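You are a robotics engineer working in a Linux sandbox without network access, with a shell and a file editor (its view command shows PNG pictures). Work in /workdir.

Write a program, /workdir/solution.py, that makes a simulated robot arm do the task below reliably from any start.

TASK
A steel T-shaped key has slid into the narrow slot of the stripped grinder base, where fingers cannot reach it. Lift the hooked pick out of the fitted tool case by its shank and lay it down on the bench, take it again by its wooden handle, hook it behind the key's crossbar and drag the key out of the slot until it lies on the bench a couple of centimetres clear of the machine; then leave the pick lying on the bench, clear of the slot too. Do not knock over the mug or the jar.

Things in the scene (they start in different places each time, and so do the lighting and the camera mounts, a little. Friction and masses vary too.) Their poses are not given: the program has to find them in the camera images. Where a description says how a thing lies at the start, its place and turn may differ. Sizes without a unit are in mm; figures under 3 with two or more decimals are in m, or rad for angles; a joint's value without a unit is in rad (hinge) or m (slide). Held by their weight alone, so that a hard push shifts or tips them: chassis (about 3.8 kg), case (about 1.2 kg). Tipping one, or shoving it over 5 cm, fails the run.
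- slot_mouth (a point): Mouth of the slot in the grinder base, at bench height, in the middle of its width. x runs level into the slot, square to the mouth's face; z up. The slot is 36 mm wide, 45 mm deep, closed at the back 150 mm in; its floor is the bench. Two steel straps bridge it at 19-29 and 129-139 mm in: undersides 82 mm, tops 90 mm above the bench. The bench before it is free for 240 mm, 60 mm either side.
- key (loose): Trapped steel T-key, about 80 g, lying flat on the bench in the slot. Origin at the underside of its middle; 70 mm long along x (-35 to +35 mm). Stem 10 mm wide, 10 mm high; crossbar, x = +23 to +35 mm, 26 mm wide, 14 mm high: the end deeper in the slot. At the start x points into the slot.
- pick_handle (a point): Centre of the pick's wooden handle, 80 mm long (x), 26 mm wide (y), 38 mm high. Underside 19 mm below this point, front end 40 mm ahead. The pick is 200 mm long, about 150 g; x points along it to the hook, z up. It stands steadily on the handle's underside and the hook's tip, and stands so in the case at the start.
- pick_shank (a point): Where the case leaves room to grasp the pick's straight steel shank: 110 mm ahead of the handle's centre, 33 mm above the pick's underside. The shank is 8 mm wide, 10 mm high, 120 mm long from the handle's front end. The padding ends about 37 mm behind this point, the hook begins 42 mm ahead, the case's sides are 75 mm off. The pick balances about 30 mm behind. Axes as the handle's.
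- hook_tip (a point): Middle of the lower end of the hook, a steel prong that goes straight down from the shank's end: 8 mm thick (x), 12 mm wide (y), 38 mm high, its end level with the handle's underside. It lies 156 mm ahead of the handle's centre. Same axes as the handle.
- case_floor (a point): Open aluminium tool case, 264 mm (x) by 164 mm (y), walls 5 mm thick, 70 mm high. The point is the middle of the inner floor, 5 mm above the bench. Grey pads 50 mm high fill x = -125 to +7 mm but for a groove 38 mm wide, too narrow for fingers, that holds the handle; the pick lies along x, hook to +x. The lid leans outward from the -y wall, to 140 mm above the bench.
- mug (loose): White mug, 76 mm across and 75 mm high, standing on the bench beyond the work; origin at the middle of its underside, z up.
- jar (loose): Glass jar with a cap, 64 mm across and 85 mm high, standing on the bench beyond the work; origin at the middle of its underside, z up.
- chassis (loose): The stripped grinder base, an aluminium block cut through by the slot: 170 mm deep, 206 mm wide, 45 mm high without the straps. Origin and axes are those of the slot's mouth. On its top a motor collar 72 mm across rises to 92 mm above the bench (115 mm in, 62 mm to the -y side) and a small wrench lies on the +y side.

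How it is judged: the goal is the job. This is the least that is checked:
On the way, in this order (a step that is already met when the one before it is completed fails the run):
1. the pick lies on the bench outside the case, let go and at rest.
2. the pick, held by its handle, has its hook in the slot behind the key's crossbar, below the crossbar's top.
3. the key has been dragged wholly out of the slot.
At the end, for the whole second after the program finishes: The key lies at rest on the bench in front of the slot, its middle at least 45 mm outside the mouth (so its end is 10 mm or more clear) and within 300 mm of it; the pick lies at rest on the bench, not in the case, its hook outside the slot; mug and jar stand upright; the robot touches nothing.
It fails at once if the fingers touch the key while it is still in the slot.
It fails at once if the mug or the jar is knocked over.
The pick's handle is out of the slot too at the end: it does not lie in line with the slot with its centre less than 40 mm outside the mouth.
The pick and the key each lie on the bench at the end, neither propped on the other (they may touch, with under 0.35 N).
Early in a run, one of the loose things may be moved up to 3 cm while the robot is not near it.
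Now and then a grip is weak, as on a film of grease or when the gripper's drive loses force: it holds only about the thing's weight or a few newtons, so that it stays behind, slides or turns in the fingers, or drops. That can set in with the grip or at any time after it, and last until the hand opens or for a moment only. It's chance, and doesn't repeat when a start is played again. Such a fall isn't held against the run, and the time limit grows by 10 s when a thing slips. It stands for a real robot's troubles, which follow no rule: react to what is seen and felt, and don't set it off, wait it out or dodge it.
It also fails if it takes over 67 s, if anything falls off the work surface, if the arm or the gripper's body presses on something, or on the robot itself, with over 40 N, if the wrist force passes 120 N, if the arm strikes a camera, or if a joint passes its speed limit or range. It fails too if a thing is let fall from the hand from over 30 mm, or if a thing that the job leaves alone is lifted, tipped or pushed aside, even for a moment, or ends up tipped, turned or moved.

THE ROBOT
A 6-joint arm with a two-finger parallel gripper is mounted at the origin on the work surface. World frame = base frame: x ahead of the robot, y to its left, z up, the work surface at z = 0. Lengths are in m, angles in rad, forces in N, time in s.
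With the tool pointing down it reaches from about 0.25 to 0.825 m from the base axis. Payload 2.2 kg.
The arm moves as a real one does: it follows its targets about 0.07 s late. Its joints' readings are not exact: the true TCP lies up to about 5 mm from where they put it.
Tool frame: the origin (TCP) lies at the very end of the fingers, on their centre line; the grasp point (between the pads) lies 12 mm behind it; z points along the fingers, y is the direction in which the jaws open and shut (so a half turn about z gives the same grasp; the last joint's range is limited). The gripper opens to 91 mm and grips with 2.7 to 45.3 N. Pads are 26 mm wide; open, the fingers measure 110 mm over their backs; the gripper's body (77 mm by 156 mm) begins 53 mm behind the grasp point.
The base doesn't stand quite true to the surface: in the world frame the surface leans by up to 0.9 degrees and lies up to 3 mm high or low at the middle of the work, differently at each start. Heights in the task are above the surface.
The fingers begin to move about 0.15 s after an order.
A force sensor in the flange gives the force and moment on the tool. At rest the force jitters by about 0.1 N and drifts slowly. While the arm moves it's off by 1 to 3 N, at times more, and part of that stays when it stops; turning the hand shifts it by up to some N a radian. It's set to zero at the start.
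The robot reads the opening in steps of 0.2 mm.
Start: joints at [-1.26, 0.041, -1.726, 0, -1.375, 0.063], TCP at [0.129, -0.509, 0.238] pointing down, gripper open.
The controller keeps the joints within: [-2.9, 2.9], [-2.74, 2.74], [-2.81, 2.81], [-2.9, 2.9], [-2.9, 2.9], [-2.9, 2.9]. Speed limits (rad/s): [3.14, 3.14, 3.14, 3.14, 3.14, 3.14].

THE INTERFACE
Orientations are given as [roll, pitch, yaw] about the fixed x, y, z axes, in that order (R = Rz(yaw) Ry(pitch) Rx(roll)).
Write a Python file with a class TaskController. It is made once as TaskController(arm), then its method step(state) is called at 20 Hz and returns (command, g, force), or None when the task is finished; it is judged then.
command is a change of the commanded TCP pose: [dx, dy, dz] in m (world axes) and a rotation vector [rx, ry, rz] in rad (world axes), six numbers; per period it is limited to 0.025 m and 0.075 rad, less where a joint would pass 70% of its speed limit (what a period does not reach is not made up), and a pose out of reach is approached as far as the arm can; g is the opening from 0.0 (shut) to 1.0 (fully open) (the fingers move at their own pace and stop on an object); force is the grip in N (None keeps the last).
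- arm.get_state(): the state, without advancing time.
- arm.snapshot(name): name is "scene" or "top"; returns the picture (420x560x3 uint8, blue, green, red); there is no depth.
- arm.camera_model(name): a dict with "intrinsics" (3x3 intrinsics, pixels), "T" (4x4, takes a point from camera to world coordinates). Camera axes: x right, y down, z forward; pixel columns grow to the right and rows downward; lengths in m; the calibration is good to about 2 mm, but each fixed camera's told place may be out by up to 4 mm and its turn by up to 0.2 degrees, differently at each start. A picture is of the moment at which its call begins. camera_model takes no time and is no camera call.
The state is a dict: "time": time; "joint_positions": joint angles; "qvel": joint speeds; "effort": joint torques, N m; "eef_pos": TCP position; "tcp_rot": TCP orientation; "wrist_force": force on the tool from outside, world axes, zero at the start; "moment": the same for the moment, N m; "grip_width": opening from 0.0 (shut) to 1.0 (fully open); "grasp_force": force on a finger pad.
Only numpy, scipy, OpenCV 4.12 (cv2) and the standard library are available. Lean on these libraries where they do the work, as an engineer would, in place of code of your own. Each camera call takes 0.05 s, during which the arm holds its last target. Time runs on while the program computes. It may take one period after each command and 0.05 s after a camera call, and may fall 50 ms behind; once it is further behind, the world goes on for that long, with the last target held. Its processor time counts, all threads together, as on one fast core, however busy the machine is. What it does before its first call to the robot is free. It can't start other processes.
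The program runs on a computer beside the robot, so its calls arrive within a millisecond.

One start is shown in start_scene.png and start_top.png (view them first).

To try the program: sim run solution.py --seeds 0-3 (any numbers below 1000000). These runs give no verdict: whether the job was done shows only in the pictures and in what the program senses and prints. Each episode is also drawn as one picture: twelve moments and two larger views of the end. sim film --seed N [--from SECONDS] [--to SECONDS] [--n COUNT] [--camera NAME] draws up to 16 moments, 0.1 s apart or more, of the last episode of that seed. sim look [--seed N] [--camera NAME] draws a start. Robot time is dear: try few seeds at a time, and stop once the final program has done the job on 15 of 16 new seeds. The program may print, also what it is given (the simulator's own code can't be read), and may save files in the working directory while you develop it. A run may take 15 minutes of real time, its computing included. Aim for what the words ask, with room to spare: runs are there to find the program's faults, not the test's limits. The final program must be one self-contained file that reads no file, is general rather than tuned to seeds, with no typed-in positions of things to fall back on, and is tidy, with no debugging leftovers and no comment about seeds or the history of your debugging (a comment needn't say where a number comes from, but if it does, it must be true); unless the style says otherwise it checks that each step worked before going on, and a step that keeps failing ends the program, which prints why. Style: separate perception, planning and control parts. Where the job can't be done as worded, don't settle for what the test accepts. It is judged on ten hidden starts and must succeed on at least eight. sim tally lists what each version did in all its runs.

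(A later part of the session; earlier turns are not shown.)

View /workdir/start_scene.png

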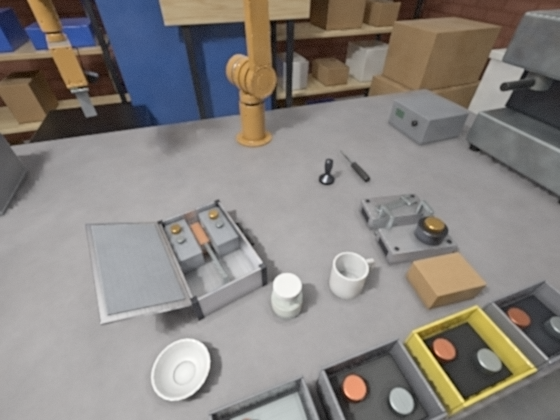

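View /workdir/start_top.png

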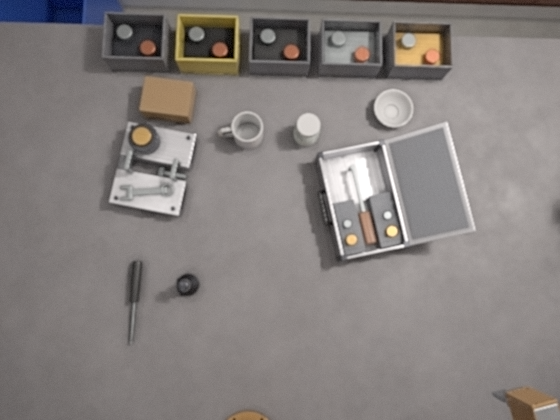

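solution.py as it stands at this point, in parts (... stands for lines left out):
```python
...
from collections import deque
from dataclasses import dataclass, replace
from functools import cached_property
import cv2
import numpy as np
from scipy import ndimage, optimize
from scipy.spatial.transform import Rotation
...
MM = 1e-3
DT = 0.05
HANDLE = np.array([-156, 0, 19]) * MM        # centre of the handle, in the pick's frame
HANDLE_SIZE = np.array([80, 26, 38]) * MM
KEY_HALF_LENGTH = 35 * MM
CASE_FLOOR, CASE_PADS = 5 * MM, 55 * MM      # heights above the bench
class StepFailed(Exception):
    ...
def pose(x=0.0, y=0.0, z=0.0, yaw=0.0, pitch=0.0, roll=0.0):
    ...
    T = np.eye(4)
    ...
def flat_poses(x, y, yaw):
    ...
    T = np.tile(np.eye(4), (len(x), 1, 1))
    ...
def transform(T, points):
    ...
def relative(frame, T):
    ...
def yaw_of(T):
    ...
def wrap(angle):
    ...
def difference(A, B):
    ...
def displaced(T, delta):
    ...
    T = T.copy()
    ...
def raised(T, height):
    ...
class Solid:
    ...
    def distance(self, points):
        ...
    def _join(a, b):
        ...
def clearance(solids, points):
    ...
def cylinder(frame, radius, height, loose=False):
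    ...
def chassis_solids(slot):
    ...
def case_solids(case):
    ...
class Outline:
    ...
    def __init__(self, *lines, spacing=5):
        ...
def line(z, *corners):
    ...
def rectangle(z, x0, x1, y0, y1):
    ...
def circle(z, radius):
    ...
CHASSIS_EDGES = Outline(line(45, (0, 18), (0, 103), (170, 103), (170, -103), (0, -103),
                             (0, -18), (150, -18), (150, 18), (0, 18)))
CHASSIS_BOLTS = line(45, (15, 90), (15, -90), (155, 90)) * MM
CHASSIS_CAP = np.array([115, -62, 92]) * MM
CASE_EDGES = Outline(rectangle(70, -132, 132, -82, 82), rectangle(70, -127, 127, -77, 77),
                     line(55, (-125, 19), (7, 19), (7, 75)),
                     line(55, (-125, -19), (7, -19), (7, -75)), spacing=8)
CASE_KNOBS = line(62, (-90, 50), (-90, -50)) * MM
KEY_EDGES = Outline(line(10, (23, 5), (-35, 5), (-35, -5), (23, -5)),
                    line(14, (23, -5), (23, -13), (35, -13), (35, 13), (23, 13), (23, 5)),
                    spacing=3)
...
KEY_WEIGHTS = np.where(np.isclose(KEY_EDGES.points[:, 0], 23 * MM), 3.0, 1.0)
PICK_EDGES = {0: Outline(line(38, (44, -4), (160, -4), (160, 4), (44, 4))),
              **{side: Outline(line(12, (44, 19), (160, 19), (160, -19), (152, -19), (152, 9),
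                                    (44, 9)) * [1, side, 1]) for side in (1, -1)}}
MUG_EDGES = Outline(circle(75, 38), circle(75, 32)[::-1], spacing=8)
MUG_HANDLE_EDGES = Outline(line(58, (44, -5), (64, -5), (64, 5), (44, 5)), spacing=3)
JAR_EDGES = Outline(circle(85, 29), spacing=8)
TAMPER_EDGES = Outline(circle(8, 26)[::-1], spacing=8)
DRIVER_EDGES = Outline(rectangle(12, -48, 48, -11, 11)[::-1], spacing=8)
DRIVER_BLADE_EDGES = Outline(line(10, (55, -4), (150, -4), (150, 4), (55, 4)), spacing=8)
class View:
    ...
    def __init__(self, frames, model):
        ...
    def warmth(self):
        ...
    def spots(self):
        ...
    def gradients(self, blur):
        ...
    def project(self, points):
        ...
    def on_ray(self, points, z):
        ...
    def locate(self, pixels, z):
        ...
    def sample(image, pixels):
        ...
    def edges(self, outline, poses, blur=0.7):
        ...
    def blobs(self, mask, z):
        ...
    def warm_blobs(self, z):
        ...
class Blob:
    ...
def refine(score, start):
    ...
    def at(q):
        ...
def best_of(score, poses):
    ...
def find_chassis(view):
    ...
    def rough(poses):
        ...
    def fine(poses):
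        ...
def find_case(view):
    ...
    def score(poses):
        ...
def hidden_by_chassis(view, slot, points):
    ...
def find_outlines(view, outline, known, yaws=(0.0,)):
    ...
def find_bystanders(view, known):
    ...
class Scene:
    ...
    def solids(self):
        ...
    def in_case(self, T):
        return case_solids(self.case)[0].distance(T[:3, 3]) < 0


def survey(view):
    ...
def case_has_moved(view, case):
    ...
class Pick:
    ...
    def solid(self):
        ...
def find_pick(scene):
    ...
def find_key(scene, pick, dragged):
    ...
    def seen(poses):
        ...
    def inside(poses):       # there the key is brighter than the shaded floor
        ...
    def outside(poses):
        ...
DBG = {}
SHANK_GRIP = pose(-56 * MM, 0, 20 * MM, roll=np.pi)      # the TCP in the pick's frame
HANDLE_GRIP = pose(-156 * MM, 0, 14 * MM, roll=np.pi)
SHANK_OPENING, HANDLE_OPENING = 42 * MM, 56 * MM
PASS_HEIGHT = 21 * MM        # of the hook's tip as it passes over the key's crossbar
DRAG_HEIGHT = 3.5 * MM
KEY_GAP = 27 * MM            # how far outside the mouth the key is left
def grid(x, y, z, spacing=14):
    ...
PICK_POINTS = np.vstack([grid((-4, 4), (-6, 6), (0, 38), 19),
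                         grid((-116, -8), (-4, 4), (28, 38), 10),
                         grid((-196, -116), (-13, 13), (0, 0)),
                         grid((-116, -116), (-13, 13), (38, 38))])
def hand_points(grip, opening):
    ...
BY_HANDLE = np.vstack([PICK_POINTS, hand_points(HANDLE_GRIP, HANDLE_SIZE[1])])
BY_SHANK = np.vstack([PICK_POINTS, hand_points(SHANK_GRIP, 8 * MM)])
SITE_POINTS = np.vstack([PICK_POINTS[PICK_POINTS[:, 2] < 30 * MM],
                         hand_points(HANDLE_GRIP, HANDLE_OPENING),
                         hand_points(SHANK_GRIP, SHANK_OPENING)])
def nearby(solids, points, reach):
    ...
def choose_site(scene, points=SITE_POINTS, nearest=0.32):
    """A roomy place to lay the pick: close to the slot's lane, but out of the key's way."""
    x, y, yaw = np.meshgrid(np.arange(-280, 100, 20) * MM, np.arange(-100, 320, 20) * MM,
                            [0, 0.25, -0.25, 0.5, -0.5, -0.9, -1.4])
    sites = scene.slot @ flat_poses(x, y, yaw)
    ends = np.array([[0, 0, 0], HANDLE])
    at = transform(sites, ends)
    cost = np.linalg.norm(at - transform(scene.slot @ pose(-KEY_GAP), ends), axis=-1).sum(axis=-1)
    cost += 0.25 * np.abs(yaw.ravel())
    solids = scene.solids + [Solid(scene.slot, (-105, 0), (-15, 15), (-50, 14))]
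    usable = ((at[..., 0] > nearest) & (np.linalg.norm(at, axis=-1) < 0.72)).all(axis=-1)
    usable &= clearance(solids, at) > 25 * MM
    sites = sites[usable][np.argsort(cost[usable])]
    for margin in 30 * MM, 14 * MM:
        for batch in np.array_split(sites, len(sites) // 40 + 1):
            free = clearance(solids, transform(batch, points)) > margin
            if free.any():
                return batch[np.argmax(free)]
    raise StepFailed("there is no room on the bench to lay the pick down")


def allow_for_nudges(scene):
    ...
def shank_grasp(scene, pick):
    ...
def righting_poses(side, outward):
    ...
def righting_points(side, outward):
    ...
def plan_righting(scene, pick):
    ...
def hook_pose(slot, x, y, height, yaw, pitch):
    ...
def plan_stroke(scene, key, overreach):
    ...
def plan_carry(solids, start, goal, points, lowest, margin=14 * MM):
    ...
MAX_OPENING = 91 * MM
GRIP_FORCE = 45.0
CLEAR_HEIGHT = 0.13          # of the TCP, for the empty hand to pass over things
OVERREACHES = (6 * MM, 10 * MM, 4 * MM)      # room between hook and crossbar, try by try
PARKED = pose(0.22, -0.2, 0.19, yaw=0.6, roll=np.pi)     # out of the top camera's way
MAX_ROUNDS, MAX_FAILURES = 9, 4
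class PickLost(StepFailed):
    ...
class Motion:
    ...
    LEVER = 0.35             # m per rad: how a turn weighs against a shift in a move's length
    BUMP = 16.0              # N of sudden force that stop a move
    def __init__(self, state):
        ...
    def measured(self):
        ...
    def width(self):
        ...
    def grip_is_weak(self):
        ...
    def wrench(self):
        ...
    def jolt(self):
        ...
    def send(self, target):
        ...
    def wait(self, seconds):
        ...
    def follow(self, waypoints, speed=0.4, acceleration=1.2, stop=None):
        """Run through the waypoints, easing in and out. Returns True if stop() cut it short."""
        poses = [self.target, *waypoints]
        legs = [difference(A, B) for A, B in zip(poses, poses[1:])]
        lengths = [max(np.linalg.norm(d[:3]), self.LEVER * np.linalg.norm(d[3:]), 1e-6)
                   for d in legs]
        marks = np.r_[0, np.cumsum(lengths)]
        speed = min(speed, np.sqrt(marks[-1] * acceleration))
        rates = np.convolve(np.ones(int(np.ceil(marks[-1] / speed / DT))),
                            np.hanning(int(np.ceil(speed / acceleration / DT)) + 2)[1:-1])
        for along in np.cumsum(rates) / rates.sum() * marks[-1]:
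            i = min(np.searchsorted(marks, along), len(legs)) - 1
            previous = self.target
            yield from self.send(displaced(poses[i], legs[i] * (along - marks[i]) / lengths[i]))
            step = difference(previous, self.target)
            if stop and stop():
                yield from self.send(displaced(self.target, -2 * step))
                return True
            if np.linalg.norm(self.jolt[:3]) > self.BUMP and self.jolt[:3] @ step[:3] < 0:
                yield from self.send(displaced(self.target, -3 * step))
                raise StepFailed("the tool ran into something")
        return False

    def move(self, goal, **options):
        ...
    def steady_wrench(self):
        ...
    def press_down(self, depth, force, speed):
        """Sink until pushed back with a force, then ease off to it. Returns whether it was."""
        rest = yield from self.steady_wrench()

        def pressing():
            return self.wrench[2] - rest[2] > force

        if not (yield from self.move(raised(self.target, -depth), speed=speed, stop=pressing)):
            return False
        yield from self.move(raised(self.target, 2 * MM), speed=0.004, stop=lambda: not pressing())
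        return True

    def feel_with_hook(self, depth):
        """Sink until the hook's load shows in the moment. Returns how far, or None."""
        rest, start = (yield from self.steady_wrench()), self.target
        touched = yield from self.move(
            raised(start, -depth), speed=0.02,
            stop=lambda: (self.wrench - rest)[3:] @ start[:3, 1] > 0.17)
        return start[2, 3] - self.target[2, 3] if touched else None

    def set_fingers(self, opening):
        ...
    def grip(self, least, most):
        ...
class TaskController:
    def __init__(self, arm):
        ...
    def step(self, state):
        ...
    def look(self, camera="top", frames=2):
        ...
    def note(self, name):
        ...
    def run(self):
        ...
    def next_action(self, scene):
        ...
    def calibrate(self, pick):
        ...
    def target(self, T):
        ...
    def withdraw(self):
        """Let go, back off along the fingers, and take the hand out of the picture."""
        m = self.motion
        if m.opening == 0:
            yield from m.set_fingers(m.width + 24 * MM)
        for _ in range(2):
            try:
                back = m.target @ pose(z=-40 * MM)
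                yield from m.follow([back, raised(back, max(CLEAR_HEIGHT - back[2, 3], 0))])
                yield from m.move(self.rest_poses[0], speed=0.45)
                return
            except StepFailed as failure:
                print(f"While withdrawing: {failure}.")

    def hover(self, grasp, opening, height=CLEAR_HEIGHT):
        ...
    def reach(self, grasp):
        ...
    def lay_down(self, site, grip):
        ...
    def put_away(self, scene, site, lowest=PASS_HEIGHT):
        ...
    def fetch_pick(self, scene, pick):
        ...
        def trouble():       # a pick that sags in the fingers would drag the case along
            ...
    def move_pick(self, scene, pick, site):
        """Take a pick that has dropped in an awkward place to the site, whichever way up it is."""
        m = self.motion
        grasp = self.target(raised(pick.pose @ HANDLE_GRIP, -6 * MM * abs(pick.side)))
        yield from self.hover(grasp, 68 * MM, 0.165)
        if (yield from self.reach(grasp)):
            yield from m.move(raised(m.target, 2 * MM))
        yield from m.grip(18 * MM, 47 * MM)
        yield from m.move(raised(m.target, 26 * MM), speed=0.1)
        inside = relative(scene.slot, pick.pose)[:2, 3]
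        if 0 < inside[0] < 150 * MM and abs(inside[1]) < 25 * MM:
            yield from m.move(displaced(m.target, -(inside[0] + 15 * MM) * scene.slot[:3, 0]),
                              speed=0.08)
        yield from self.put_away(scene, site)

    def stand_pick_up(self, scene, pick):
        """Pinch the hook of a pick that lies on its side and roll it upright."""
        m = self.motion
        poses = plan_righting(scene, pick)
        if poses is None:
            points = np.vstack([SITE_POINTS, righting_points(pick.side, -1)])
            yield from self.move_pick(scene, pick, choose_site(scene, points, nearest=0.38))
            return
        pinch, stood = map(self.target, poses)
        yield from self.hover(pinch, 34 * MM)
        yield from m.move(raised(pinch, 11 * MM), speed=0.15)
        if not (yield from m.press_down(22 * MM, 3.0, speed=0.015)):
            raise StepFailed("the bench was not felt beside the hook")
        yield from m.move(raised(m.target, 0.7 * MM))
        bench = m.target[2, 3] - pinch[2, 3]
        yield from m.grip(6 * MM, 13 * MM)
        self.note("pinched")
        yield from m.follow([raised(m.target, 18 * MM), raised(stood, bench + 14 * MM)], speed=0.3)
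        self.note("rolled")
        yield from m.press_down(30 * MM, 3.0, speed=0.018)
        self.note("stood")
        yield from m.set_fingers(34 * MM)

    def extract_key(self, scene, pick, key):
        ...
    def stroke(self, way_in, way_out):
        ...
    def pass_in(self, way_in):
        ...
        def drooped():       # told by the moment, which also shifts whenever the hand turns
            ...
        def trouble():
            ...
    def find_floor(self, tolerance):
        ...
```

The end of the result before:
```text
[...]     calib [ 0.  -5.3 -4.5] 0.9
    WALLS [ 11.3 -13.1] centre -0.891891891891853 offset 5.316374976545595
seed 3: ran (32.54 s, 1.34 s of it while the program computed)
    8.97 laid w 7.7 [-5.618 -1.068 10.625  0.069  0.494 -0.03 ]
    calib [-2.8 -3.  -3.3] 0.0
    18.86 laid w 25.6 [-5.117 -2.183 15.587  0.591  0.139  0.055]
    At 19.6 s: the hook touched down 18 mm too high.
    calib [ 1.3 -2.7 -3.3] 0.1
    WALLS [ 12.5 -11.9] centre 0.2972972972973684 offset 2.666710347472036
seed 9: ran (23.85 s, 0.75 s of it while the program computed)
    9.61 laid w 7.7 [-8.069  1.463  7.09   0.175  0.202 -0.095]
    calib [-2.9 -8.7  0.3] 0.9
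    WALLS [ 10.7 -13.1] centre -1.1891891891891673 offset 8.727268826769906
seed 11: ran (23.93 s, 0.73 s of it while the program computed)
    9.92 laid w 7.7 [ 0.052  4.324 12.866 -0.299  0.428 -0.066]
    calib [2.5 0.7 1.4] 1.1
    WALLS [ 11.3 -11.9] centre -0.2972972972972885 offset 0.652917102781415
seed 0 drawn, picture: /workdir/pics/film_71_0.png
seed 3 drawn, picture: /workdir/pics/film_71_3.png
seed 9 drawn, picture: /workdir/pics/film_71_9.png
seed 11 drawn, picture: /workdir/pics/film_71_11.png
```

```bash
cd /workdir; python3 - <<'E'
import pickle,numpy as np
R=pickle.load(open('data/run_93bf15.pkl','rb'))
for st,T in R['log']:
    if 7.9<st['time']<9.5:print('%.2f cmd %.2f z %.2f'%(st['time'],T[2,3]*1e3,st['eef_pos'][2]*1e3),st['wrist_force'].round(1))
print([(round(s['time'],2),round(s['grasp_force'])) for s,T in R['log'] if 1<s['grasp_force']<43])
print([(n[0],n[1]) for n in R['notes']])
E
python3 show.py 93bf15 14 20
```

```text
7.92 cmd 24.85 z 27.93 [-3.3 -2.1 -2. ]
7.97 cmd 24.26 z 27.32 [-3.2 -1.5 -2.5]
8.03 cmd 23.67 z 26.71 [-3.4 -1.7 -1.4]
8.07 cmd 23.07 z 26.05 [-2.8 -2.  -1.7]
8.12 cmd 22.48 z 25.12 [-3.4 -2.2 -1.7]
8.18 cmd 21.89 z 24.22 [-3.  -2.4 -2.7]
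8.22 cmd 21.30 z 23.46 [-3.3 -1.9 -2.7]
8.28 cmd 20.70 z 22.80 [-3.4 -1.5 -2.2]
8.32 cmd 20.11 z 22.24 [-3.1 -1.9 -1.5]
8.38 cmd 21.30 z 21.96 [-4.7 -1.2  7. ]
8.43 cmd 21.48 z 21.94 [-5.3 -1.3 10.6]
8.47 cmd 21.66 z 21.94 [-5.5 -1.2 10.5]
8.53 cmd 21.84 z 21.94 [-5.3 -1.1 10.4]
8.57 cmd 22.02 z 21.94 [-5.4 -1.2 10.4]
8.62 cmd 22.21 z 21.94 [-5.4 -1.  10.4]
8.68 cmd 22.39 z 21.94 [-5.4 -1.  10.3]
8.72 cmd 22.57 z 21.94 [-5.4 -1.1 10.5]
8.78 cmd 22.75 z 21.94 [-5.5 -0.9 10.4]
8.82 cmd 22.93 z 21.94 [-5.6 -1.1 10.4]
8.88 cmd 23.11 z 21.94 [-5.5 -1.2 10.5]
8.93 cmd 23.30 z 21.95 [-5.5 -1.2 10.4]
8.97 cmd 23.30 z 21.94 [-5.6 -1.1 10.6]
9.12 cmd 23.30 z 21.94 [-5.4 -1.1 10.4]
9.18 cmd 23.30 z 21.94 [-5.5 -1.  10.5]
9.22 cmd 23.30 z 21.94 [-5.3 -1.  10.3]
9.28 cmd 23.30 z 21.64 [-5.2 -2.2 -1.6]
9.32 cmd 23.30 z 21.63 [-4.4 -1.7 -1.7]
9.38 cmd 23.30 z 21.70 [-4.  -1.6 -1.2]
9.43 cmd 23.30 z 21.75 [-3.3 -1.8 -0.6]
9.47 cmd 23.30 z 21.77 [-3.2 -2.  -0.6]
[(3.77, 8), (15.81, 13)]
[(3.875, 'gripped'), (8.975, 'laid'), (14.5083, 'gripped'), (18.8583, 'laid'), (19.5583, 'failed'), (24.3917, 'gripped'), (27.0417, 'entry 0.0')]
```

```bash
cd /workdir; python3 - <<'E'
s=open('p2.py').read()
a=s.index('        """Sink until pushed back with a force, then');b=s.index("    def feel_with_hook")
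s=s[:a]+'''        """Sink until the tool is pushed back with a force. Returns whether it was."""
        rest = yield from self.steady_wrench()
        return (yield from self.move(raised(self.target, -depth), speed=speed,
                                     stop=lambda: self.wrench[2] - rest[2] > force))

'''+s[b:]
s=s.replace("raised(m.target, 0.7 * MM)","raised(m.target, 2 * MM)").replace("for margin in 30 * MM, 14 * MM:","for margin in 30 * MM, 18 * MM, 10 * MM:")
open('p2.py','w').write(s)
E
cat >> fault.py <<'E'
    def lay_down(s, site, grip):
        if FAULTS[s.h][0]=='topple' and not hasattr(s,'tp'):
            s.tp=1; m=s.motion
            yield from m.move(s.target(raised(site,.012)@pose(roll=FAULTS[s.h][3])@grip))
            yield from m.set_fingers(.04); return
        yield from super().lay_down(site, grip)
E
echo "FAULTS={'4a788e':('topple','x',0,.55),'32029c':('topple','x',0,-.55),'93bf15':('weak','gripped',0,0),'a9627a':('weak','gripped',0,1.3),'4d8e9f':('weak','gripped',0,1.9)}" > ft.py
cat p1.py p2.py > solution.py; cat solution.py tail.py ft.py fault.py > devf.py; sim run devf.py --seeds 0,2,3,4,5 > r.log; cut -c1-200 r.log
```

```text
seed 0: ran (48.63 s, 2.03 s of it while the program computed)
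  peaks (forces smoothed over 0.04 s; joint_speed as a share of its limit): {'wrist_N': 21.82, 'joint_speed': 0.59}
  printed:
    3.62 gripped
    {'pick0': '0.60 0.41', 'pick1': '0.35 0.00', 'pick-1': '0.81 0.00', 'key': ['0.73 [57.  3.] 0.04', '0.41 [-13.  21.] -1.07']}
    16.90 laid w 37.7 [ -7.869 -17.614   8.283  -0.391   0.62    0.235]
    {'pick0': '0.59 0.41', 'pick1': '0.31 0.00', 'pick-1': '0.76 0.00', 'key': ['0.72 [58.  3.] 0.04', '0.41 [-13.  23.] -1.11']}
    23.69 pinched w 7.4 [-7.43  -5.106  8.048 -0.091 -0.164  0.177]
    25.79 rolled w 7.4 [-9.500e+00 -4.564e+00 -5.399e+00 -2.700e-02  7.720e-01 -8.000e-03]
    27.69 stood w 7.4 [-10.035  -4.757   3.137  -0.145   0.118  -0.019]
    {'pick0': '0.79 0.01', 'pick1': '0.27 0.40', 'pick-1': '0.60 0.40', 'key': ['0.73 [57.  3.] 0.03', '0.41 [-12.  23.] -1.10']}
    33.54 gripped
    36.29 entry 0.0
    39.99 in -0.3
    42.14 dragged w 25.8 [ -7.893 -15.469  -1.24   -0.488   0.281   0.153]
    44.54 laid w 25.8 [-11.064 -13.672  21.125  -0.177   1.079   0.159]
    calib [ 2.5 -3.4 -0.7] 1.1
    {'pick0': '0.80 0.08', 'pick1': '0.35 0.34', 'pick-1': '0.56 0.34', 'key': ['0.21 [92. -5.] 0.00', '0.78 [-57.   2.] 0.00']}
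    Done: the key is out of the slot and the pick lies on the bench.
    saved 4a788e
seed 2: ran (48.29 s, 1.99 s of it while the program computed)
  peaks (forces smoothed over 0.04 s; joint_speed as a share of its limit): {'wrist_N': 16.75, 'joint_speed': 0.71}
  printed:
    3.88 gripped
    {'pick0': '0.64 0.45', 'pick1': '0.87 0.02', 'pick-1': '0.34 0.02', 'key': ['0.71 [54.  3.] -0.01', '0.39 [-10. -16.] 0.48']}
    17.01 laid w 37.7 [-4.937  2.96   9.016  0.426  0.308  0.081]
    {'pick0': '0.55 0.41', 'pick1': '0.79 0.02', 'pick-1': '0.31 0.02', 'key': ['0.71 [54.  3.] -0.01', '0.41 [ -4. -11.] 0.18']}
    23.80 pinched w 7.2 [-0.995  1.946  0.354  0.12   0.294 -0.02 ]
    25.90 rolled w 7.2 [ 0.482  1.368 -3.838 -0.085 -0.851 -0.   ]
    27.40 stood w 7.2 [-2.21   2.503  7.292  0.196  0.993 -0.05 ]
    {'pick0': '0.70 0.02', 'pick1': '0.35 0.41', 'pick-1': '0.33 0.41', 'key': ['0.71 [54.  3.] -0.01', '0.41 [ -4. -12.] 0.17']}
    33.44 gripped
    36.19 entry 0.0
    39.74 in 1.7
    41.84 dragged w 25.8 [-3.378e+00  3.379e+00 -2.776e+00  2.000e-03 -2.100e-02  3.000e-02]
    44.24 laid w 25.8 [-4.562e+00  3.054e+00  1.104e+01 -1.300e-02  4.190e-01  1.100e-02]
    calib [ 0.9 -1.4 -1.3] -0.0
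    {'pick0': '0.82 0.04', 'pick1': '0.47 0.41', 'pick-1': '0.41 0.41', 'key': ['0.39 [16. -9.] 0.11', '0.73 [-58.  -1.] 0.01']}
    Done: the key is out of the slot and the pick lies on the bench.
    saved 32029c
seed 3: stopped at 17.52 s: the force at the wrist passed 120 N (17.52 s, 0.56 s of it while the program computed)
  peaks (forces smoothed over 0.04 s; joint_speed as a share of its limit): {'wrist_N': 121.3, 'joint_speed': 0.35}
  printed:
    3.82 gripped
    FAULT weak 3.8667
    At 6.7 s: the pick slipped out of the fingers.
    6.67 failed w 1.4 [-2.93  -1.419  0.612 -0.008  0.044  0.005]
    16.96 laid w 37.2 [-9.036 -2.387 20.044  0.439  0.495  0.045]
seed 4: ran (30.02 s, 1.17 s of it while the program computed)
  peaks (forces smoothed over 0.04 s; joint_speed as a share of its limit): {'wrist_N': 15.21, 'joint_speed': 0.45}
  printed:
    3.77 gripped
    FAULT weak 5.1167
    8.72 laid w 8.1 [ 9.05   1.722  5.387 -0.1   -0.31   0.115]
    calib [ 3.5 -2.2  1.1] 0.8
    {'pick0': '0.63 0.03', 'pick1': '0.47 0.41', 'pick-1': '0.31 0.41', 'key': ['0.60 [53. -1.] -0.12', '0.31 [ -6. -22.] 1.02']}
    14.81 gripped
    17.36 entry -3.0
    21.06 in -4.2
    23.16 dragged w 25.8 [ 8.724  3.886 -1.516  0.16  -0.251  0.127]
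    25.71 laid w 25.8 [ 6.741  2.587 15.148 -0.042  0.362  0.13 ]
    calib [ 0.3 -1.8  1.1] -0.3
    {'pick0': '0.64 0.03', 'pick1': '0.44 0.41', 'pick-1': '0.31 0.41', 'key': ['0.31 [21. -5.] 0.00', '0.63 [-65.  -1.] -0.00']}
    Done: the key is out of the slot and the pick lies on the bench.
    saved a9627a
seed 5: stopped at 12.31 s: the force at the wrist passed 120 N (12.31 s, 0.32 s of it while the program computed)
  peaks (forces smoothed over 0.04 s; joint_speed as a share of its limit): {'wrist_N': 122.35, 'joint_speed': 0.26}
  printed:
    4.02 gripped
    FAULT weak 5.9667
    11.02 laid w 7.2 [-0.345 -7.661 18.694 -0.379  0.457  0.298]
    While withdrawing: the tool ran into something.
    While withdrawing: the tool ran into something.
seed 0 drawn, picture: /workdir/pics/film_76_0.png
seed 2 drawn, picture: /workdir/pics/film_76_2.png
seed 3 drawn, picture: /workdir/pics/film_76_3.png
seed 4 drawn, picture: /workdir/pics/film_76_4.png
seed 5 drawn, picture: /workdir/pics/film_76_5.png
5 run
```

```bash
cd /workdir; sim film --seed 5 --from 6 --to 12.3 --n 16;  sim film --seed 3 --from 4.4 --to 17.5 --n 16; ls -t pics | head -2
```

View /workdir/pics/film_76_5.png

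View /workdir/pics/film_76_3.png

```text
picture: /workdir/pics/part_2_5.png
picture: /workdir/pics/part_3_3.png
part_3_3.png
part_2_5.png
```

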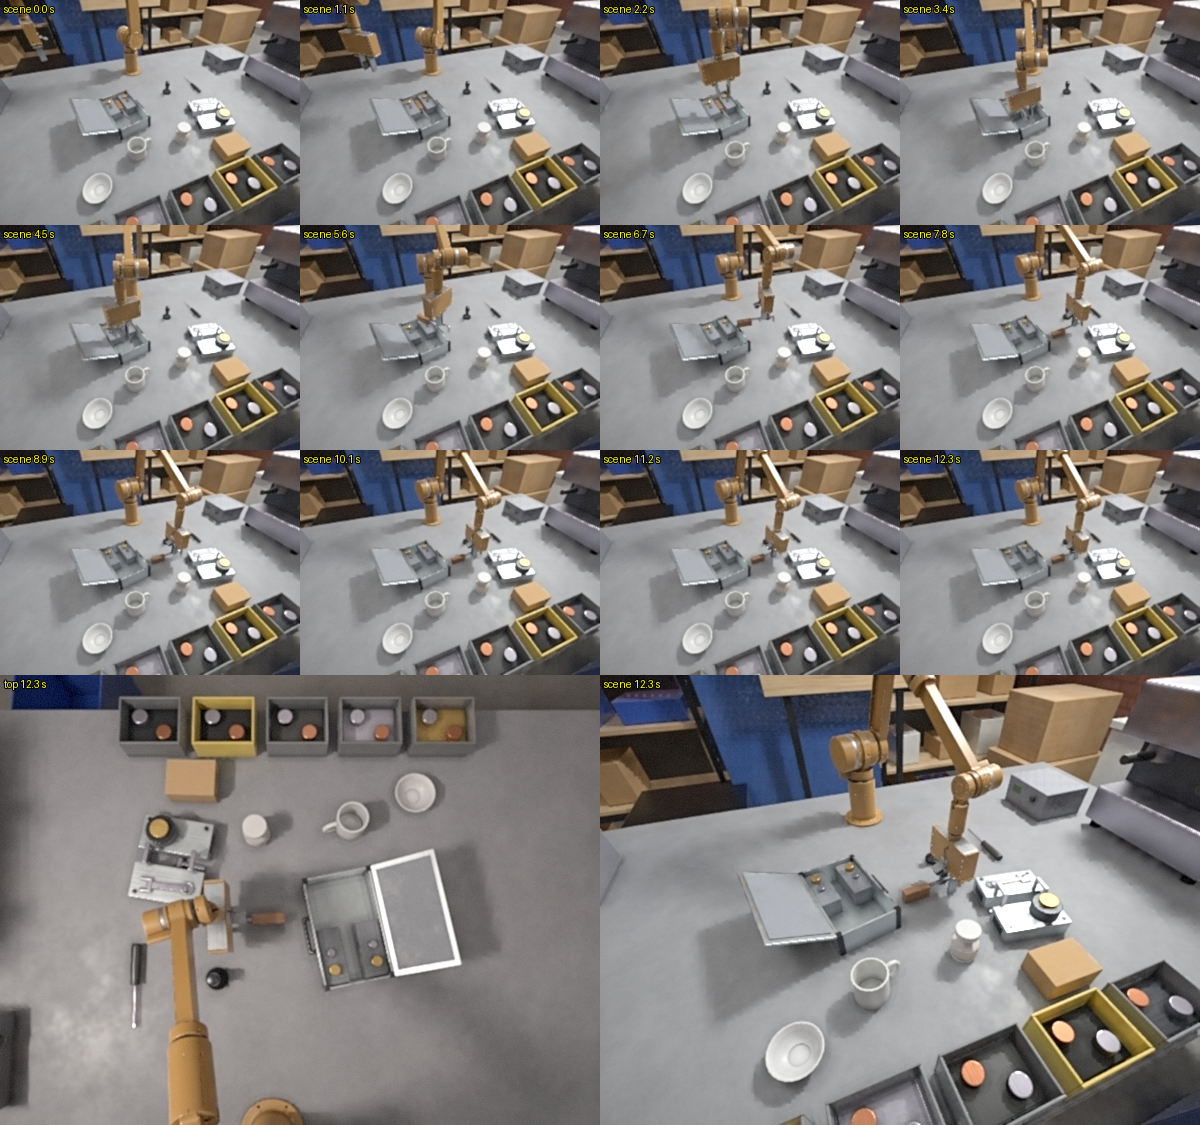

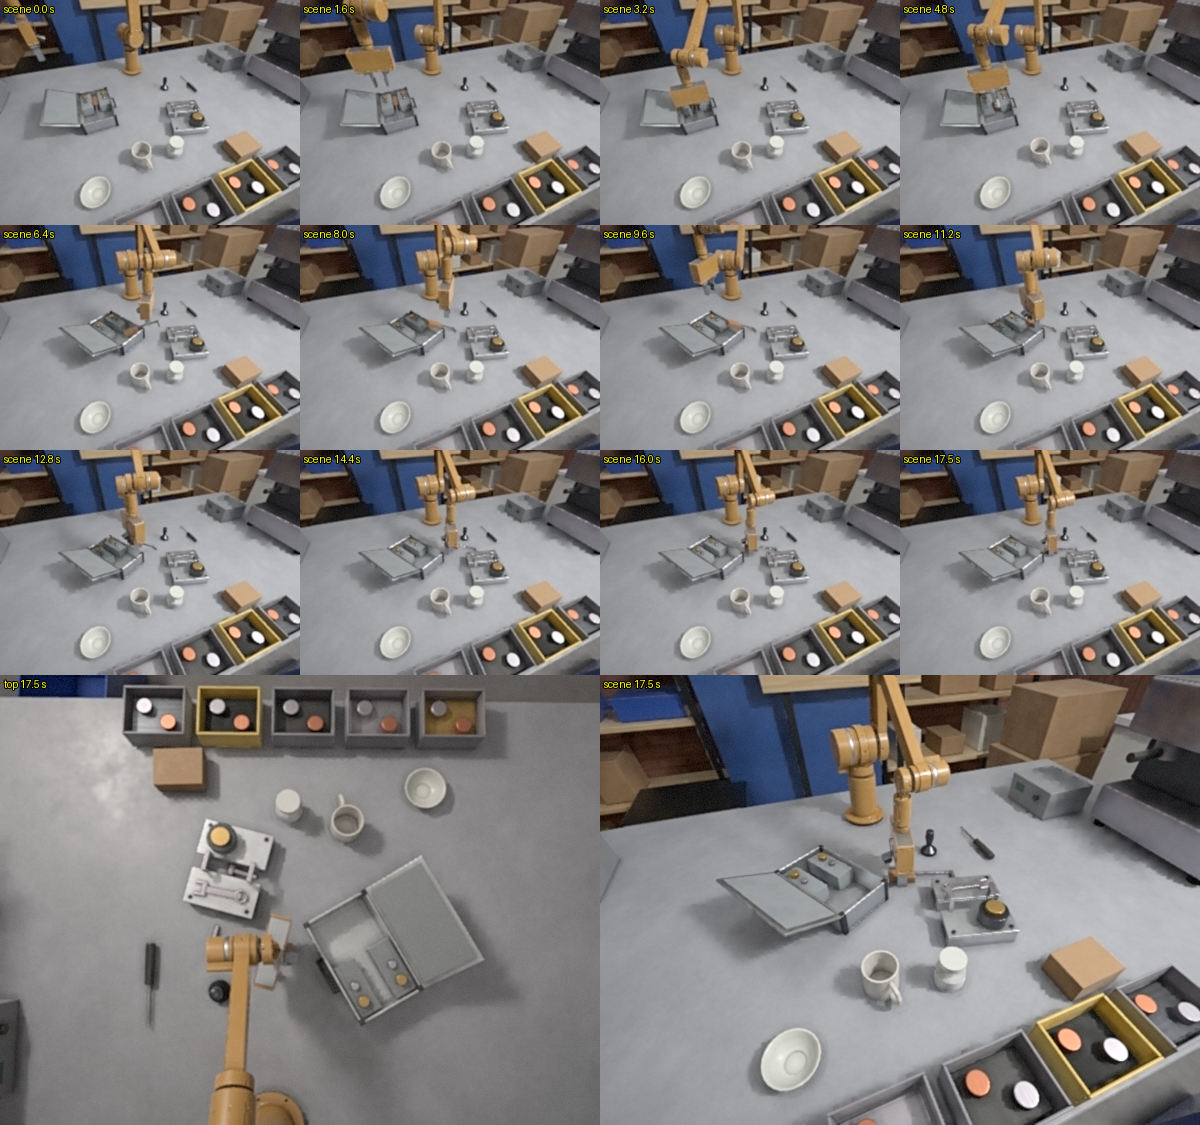

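```bash
cd /workdir; python3 - <<'E'
s=open('p1.py').read()
s=s.replace("return case_solids(self.case)[0].distance(T[:3, 3]) < 0","""\"\"\"Whether a pose lies in the case or right above it.\"\"\"
        return case_solids(self.case)[0].distance(T[:3, 3] * [1, 1, 0]) < 0""")
open('p1.py','w').write(s)
s=open('p2.py').read()
a=s.index('        """Sink until the tool is pushed back');b=s.index("    def feel_with_hook")
s=s[:a]+'''        """Sink until pushed back with a force, then take the load off. Returns whether it was.

        The joints stick, so the target has to rise by a few mm before the load goes.
        """
        rest = yield from self.steady_wrench()

        def pressing():
            return self.wrench[2] - rest[2] > force

        if not (yield from self.move(raised(self.target, -depth), speed=speed, stop=pressing)):
            return False
        yield from self.move(raised(self.target, 6 * MM), speed=0.01, stop=lambda: not pressing())
        return True

'''+s[b:]
s=s.replace("yield from self.send(displaced(self.target, -3 * step))","yield from self.send(self.measured)")
s=s.replace("        yield from m.move(raised(m.target, 2 * MM))\n        bench","        bench")
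s=s.replace('''            yield from m.move(raised(m.target, 2 * MM))
        yield from m.grip(18''','''            yield from m.move(raised(m.measured, 4 * MM))
        yield from m.grip(18''')
s=s.replace('''        if m.opening == 0:
            yield from m.set_fingers''','''        if m.opening == 0:
            yield from m.move(raised(m.measured, 3 * MM))
            yield from m.set_fingers''')
open('p2.py','w').write(s)
E
echo "FAULTS={'4a788e':('weak','gripped',0,.5),'32029c':('drop','gripped',0,.9),'93bf15':('weak','gripped',0,0),'a9627a':('drop','gripped',0,1.25),'4d8e9f':('weak','gripped',0,1.9)}" > ft.py
cat p1.py p2.py > solution.py; cat solution.py tail.py ft.py fault.py > devf.py; sim run devf.py --seeds 0,2,3,4,5 > r.log; cut -c1-200 r.log
```

```text
seed 0: ran (35.94 s, 1.54 s of it while the program computed)
  peaks (forces smoothed over 0.04 s; joint_speed as a share of its limit): {'wrist_N': 18.39, 'joint_speed': 0.43}
  printed:
    3.62 gripped
    At 4.0 s: the grip on the shank gave way, so the pick was put back.
    3.97 failed w 7.9 [-9.153 -3.157 -0.225 -0.064  0.257  0.047]
    FAULT weak 4.1667
    9.85 gripped
    15.05 laid w 7.7 [ -7.728 -16.237   2.644  -0.318   0.073   0.127]
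    calib [ 0.1 -4.  -5.5] 1.0
    {'pick0': '0.75 0.06', 'pick1': '0.35 0.36', 'pick-1': '0.54 0.36', 'key': ['0.73 [56.  3.] 0.03', '0.41 [-13.  23.] -1.11']}
    20.75 gripped
    23.30 entry -1.0
    26.95 in -0.3
    29.10 dragged w 25.8 [ -7.492 -15.479  -0.243  -0.499   0.27    0.158]
    31.85 laid w 25.8 [ -8.4   -15.304  -0.036  -0.537   0.335   0.173]
    calib [ 0.1 -2.8 -1.6] -0.4
    {'pick0': '0.80 0.08', 'pick1': '0.38 0.34', 'pick-1': '0.55 0.34', 'key': ['0.21 [92. -5.] 0.02', '0.78 [-59.   3.] -0.03']}
    Done: the key is out of the slot and the pick lies on the bench.
    saved 4a788e
seed 2: ran (16.37 s, 0.33 s of it while the program computed)
  peaks (forces smoothed over 0.04 s; joint_speed as a share of its limit): {'wrist_N': 4.14, 'joint_speed': 0.41}
  printed:
    3.92 gripped
    FAULT drop 4.875
    At 5.6 s: the pick slipped out of the fingers.
    5.58 failed w 3.3 [-1.198  2.662  0.227 -0.106 -0.036 -0.019]
    At 7.9 s: the tool case is not to be seen.
    7.88 failed w 24.6 [-2.507e+00  2.657e+00  1.940e-01  4.600e-02  5.400e-02  2.000e-03]
    At 10.3 s: the tool case is not to be seen.
    10.28 failed w 24.6 [ 0.077 -0.555 -0.604 -0.035  0.007 -0.006]
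    At 12.7 s: the tool case is not to be seen.
    12.68 failed w 24.6 [-1.935  2.851  0.608  0.027 -0.031 -0.005]
    Giving up: the steps keep failing.
    saved 32029c
seed 3: ran (61.1 s, 2.0 s of it while the program computed)
  peaks (forces smoothed over 0.04 s; joint_speed as a share of its limit): {'wrist_N': 20.43, 'joint_speed': 0.42}
  printed:
    3.87 gripped
    FAULT weak 3.9167
    At 6.4 s: the grip on the shank gave way, so the pick was put back.
    6.42 failed w 8.2 [-2.026  2.381  3.795  0.437  0.017 -0.062]
    11.93 gripped
    16.93 laid w 7.7 [-3.372 -1.411 -0.753 -0.082  0.022  0.045]
    calib [-5.7 -1.3 -3.2] -0.2
    {'pick0': '0.77 0.08', 'pick1': '0.48 0.37', 'pick-1': '0.33 0.37', 'key': ['0.72 [55. -1.] -0.00', '0.40 [-17.  32.] -1.05']}
    22.43 gripped
    28.18 laid w 25.6 [-2.501 -3.498  4.293  0.434 -0.199 -0.034]
    At 28.9 s: the hook does not feel the bench: the pick is loose in the fingers.
    28.88 failed w 55.4 [-2.533 -1.917 -1.167 -0.011  0.044  0.009]
    calib [ 1.3 -1.9 -8.3] -0.2
    {'pick0': '0.77 0.07', 'pick1': '0.49 0.38', 'pick-1': '0.32 0.38', 'key': ['0.72 [55. -0.] 0.03', '0.41 [-18.  32.] -1.03']}
    33.74 gripped
    36.39 entry 1.0
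    41.74 laid w 25.6 [-3.022 -2.924  4.41   0.493 -0.119  0.027]
    At 42.4 s: the hook drooped or caught on its way in.
    42.44 failed w 55.4 [-2.687 -1.829 -1.005 -0.011  0.041  0.019]
    calib [ 1.6 -1.4 -4.5] -0.3
    {'pick0': '0.77 0.10', 'pick1': '0.50 0.35', 'pick-1': '0.32 0.35', 'key': ['0.74 [119.   0.] 0.03', '0.37 [-10. -24.] 1.02']}
    47.40 gripped
    50.05 entry 1.0
    57.50 laid w 25.8 [-3.05  -2.046  0.913  0.03   0.113  0.045]
    At 58.2 s: the hook touched down 12 mm too high.
    58.20 failed w 55.6 [-2.913 -1.991 -0.368 -0.011  0.032  0.007]
    Giving up: the steps keep failing.
    saved 93bf15
seed 4: ran (56.21 s, 1.66 s of it while the program computed)
  peaks (forces smoothed over 0.04 s; joint_speed as a share of its limit): {'wrist_N': 14.01, 'joint_speed': 0.51}
  printed:
    3.76 gripped
    FAULT drop 5.0583
    At 5.8 s: the pick slipped out of the fingers.
    5.76 failed w 3.3 [ 7.14  -1.338  0.728 -0.013 -0.2    0.054]
    {'pick0': '0.74 0.09', 'pick1': '0.47 0.52', 'pick-1': '0.45 0.52', 'key': ['0.60 [53. -1.] -0.12', '0.37 [  0. -25.] 1.14']}
    10.99 gripped
    14.84 entry -3.0
    21.79 laid w 25.8 [ 8.684  3.199  0.87   0.212 -0.324  0.072]
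    At 22.5 s: the hook touched down 9 mm too high.
    22.49 failed w 55.6 [ 8.709  3.641  0.389  0.121 -0.254  0.107]
    calib [ 3.  -0.9 -0.5] -1.0
    {'pick0': '0.58 0.02', 'pick1': '0.38 0.42', 'pick-1': '0.45 0.42', 'key': ['0.58 [52.  1.] 0.00', '0.36 [ -4. -34.] 1.19']}
    27.90 gripped
    30.40 entry -3.0
    37.20 laid w 25.8 [ 8.699  2.919  0.075  0.013 -0.215  0.121]
    At 37.9 s: the hook touched down 9 mm too high.
    37.90 failed w 55.6 [ 8.617  3.09  -0.8    0.117 -0.259  0.102]
    calib [-0.3 -1.  -1.5] 0.2
    {'pick0': '0.55 0.02', 'pick1': '0.39 0.42', 'pick-1': '0.45 0.42', 'key': ['0.61 [52.  1.] 0.01', '0.32 [ -6. -23.] 1.09']}
    43.26 gripped
    45.76 entry -3.0
    52.31 laid w 25.8 [ 8.812e+00  2.890e+00  5.160e-01  5.000e-03 -2.160e-01  1.160e-01]
    At 53.0 s: the hook touched down 10 mm too high.
    53.01 failed w 55.6 [ 8.915  2.744  0.422  0.099 -0.268  0.102]
    Giving up: the steps keep failing.
    saved a9627a
seed 5: ran (30.97 s, 1.23 s of it while the program computed)
  peaks (forces smoothed over 0.04 s; joint_speed as a share of its limit): {'wrist_N': 9.65, 'joint_speed': 0.42}
  printed:
    3.97 gripped
    FAULT weak 5.9167
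    9.07 laid w 7.9 [ 2.237 -6.928  1.548 -0.385 -0.159  0.296]
    calib [-0.6 -3.1 -6.7] 0.8
    {'pick0': '0.73 0.07', 'pick1': '0.30 0.48', 'pick-1': '0.49 0.48', 'key': ['0.68 [45.  1.] -0.03', '0.45 [-15. -33.] 1.01']}
    15.24 gripped
    17.84 entry -2.0
    21.39 in -1.3
    23.34 dragged w 25.8 [ 1.137 -5.291 -0.498 -0.251 -0.051  0.26 ]
    26.59 laid w 25.8 [ 2.04  -7.102 -0.881 -0.511 -0.108  0.278]
    calib [-0.1 -3.3 -2. ] -0.2
    {'pick0': '0.75 0.05', 'pick1': '0.29 0.46', 'pick-1': '0.50 0.46', 'key': ['0.51 [87. -7.] -0.08', '0.69 [-61.  -2.] -0.01']}
    Done: the key is out of the slot and the pick lies on the bench.
    saved 4d8e9f
seed 0 drawn, picture: /workdir/pics/film_81_0.png
seed 2 drawn, picture: /workdir/pics/film_81_2.png
seed 3 drawn, picture: /workdir/pics/film_81_3.png
seed 4 drawn, picture: /workdir/pics/film_81_4.png
seed 5 drawn, picture: /workdir/pics/film_81_5.png
5 run
```

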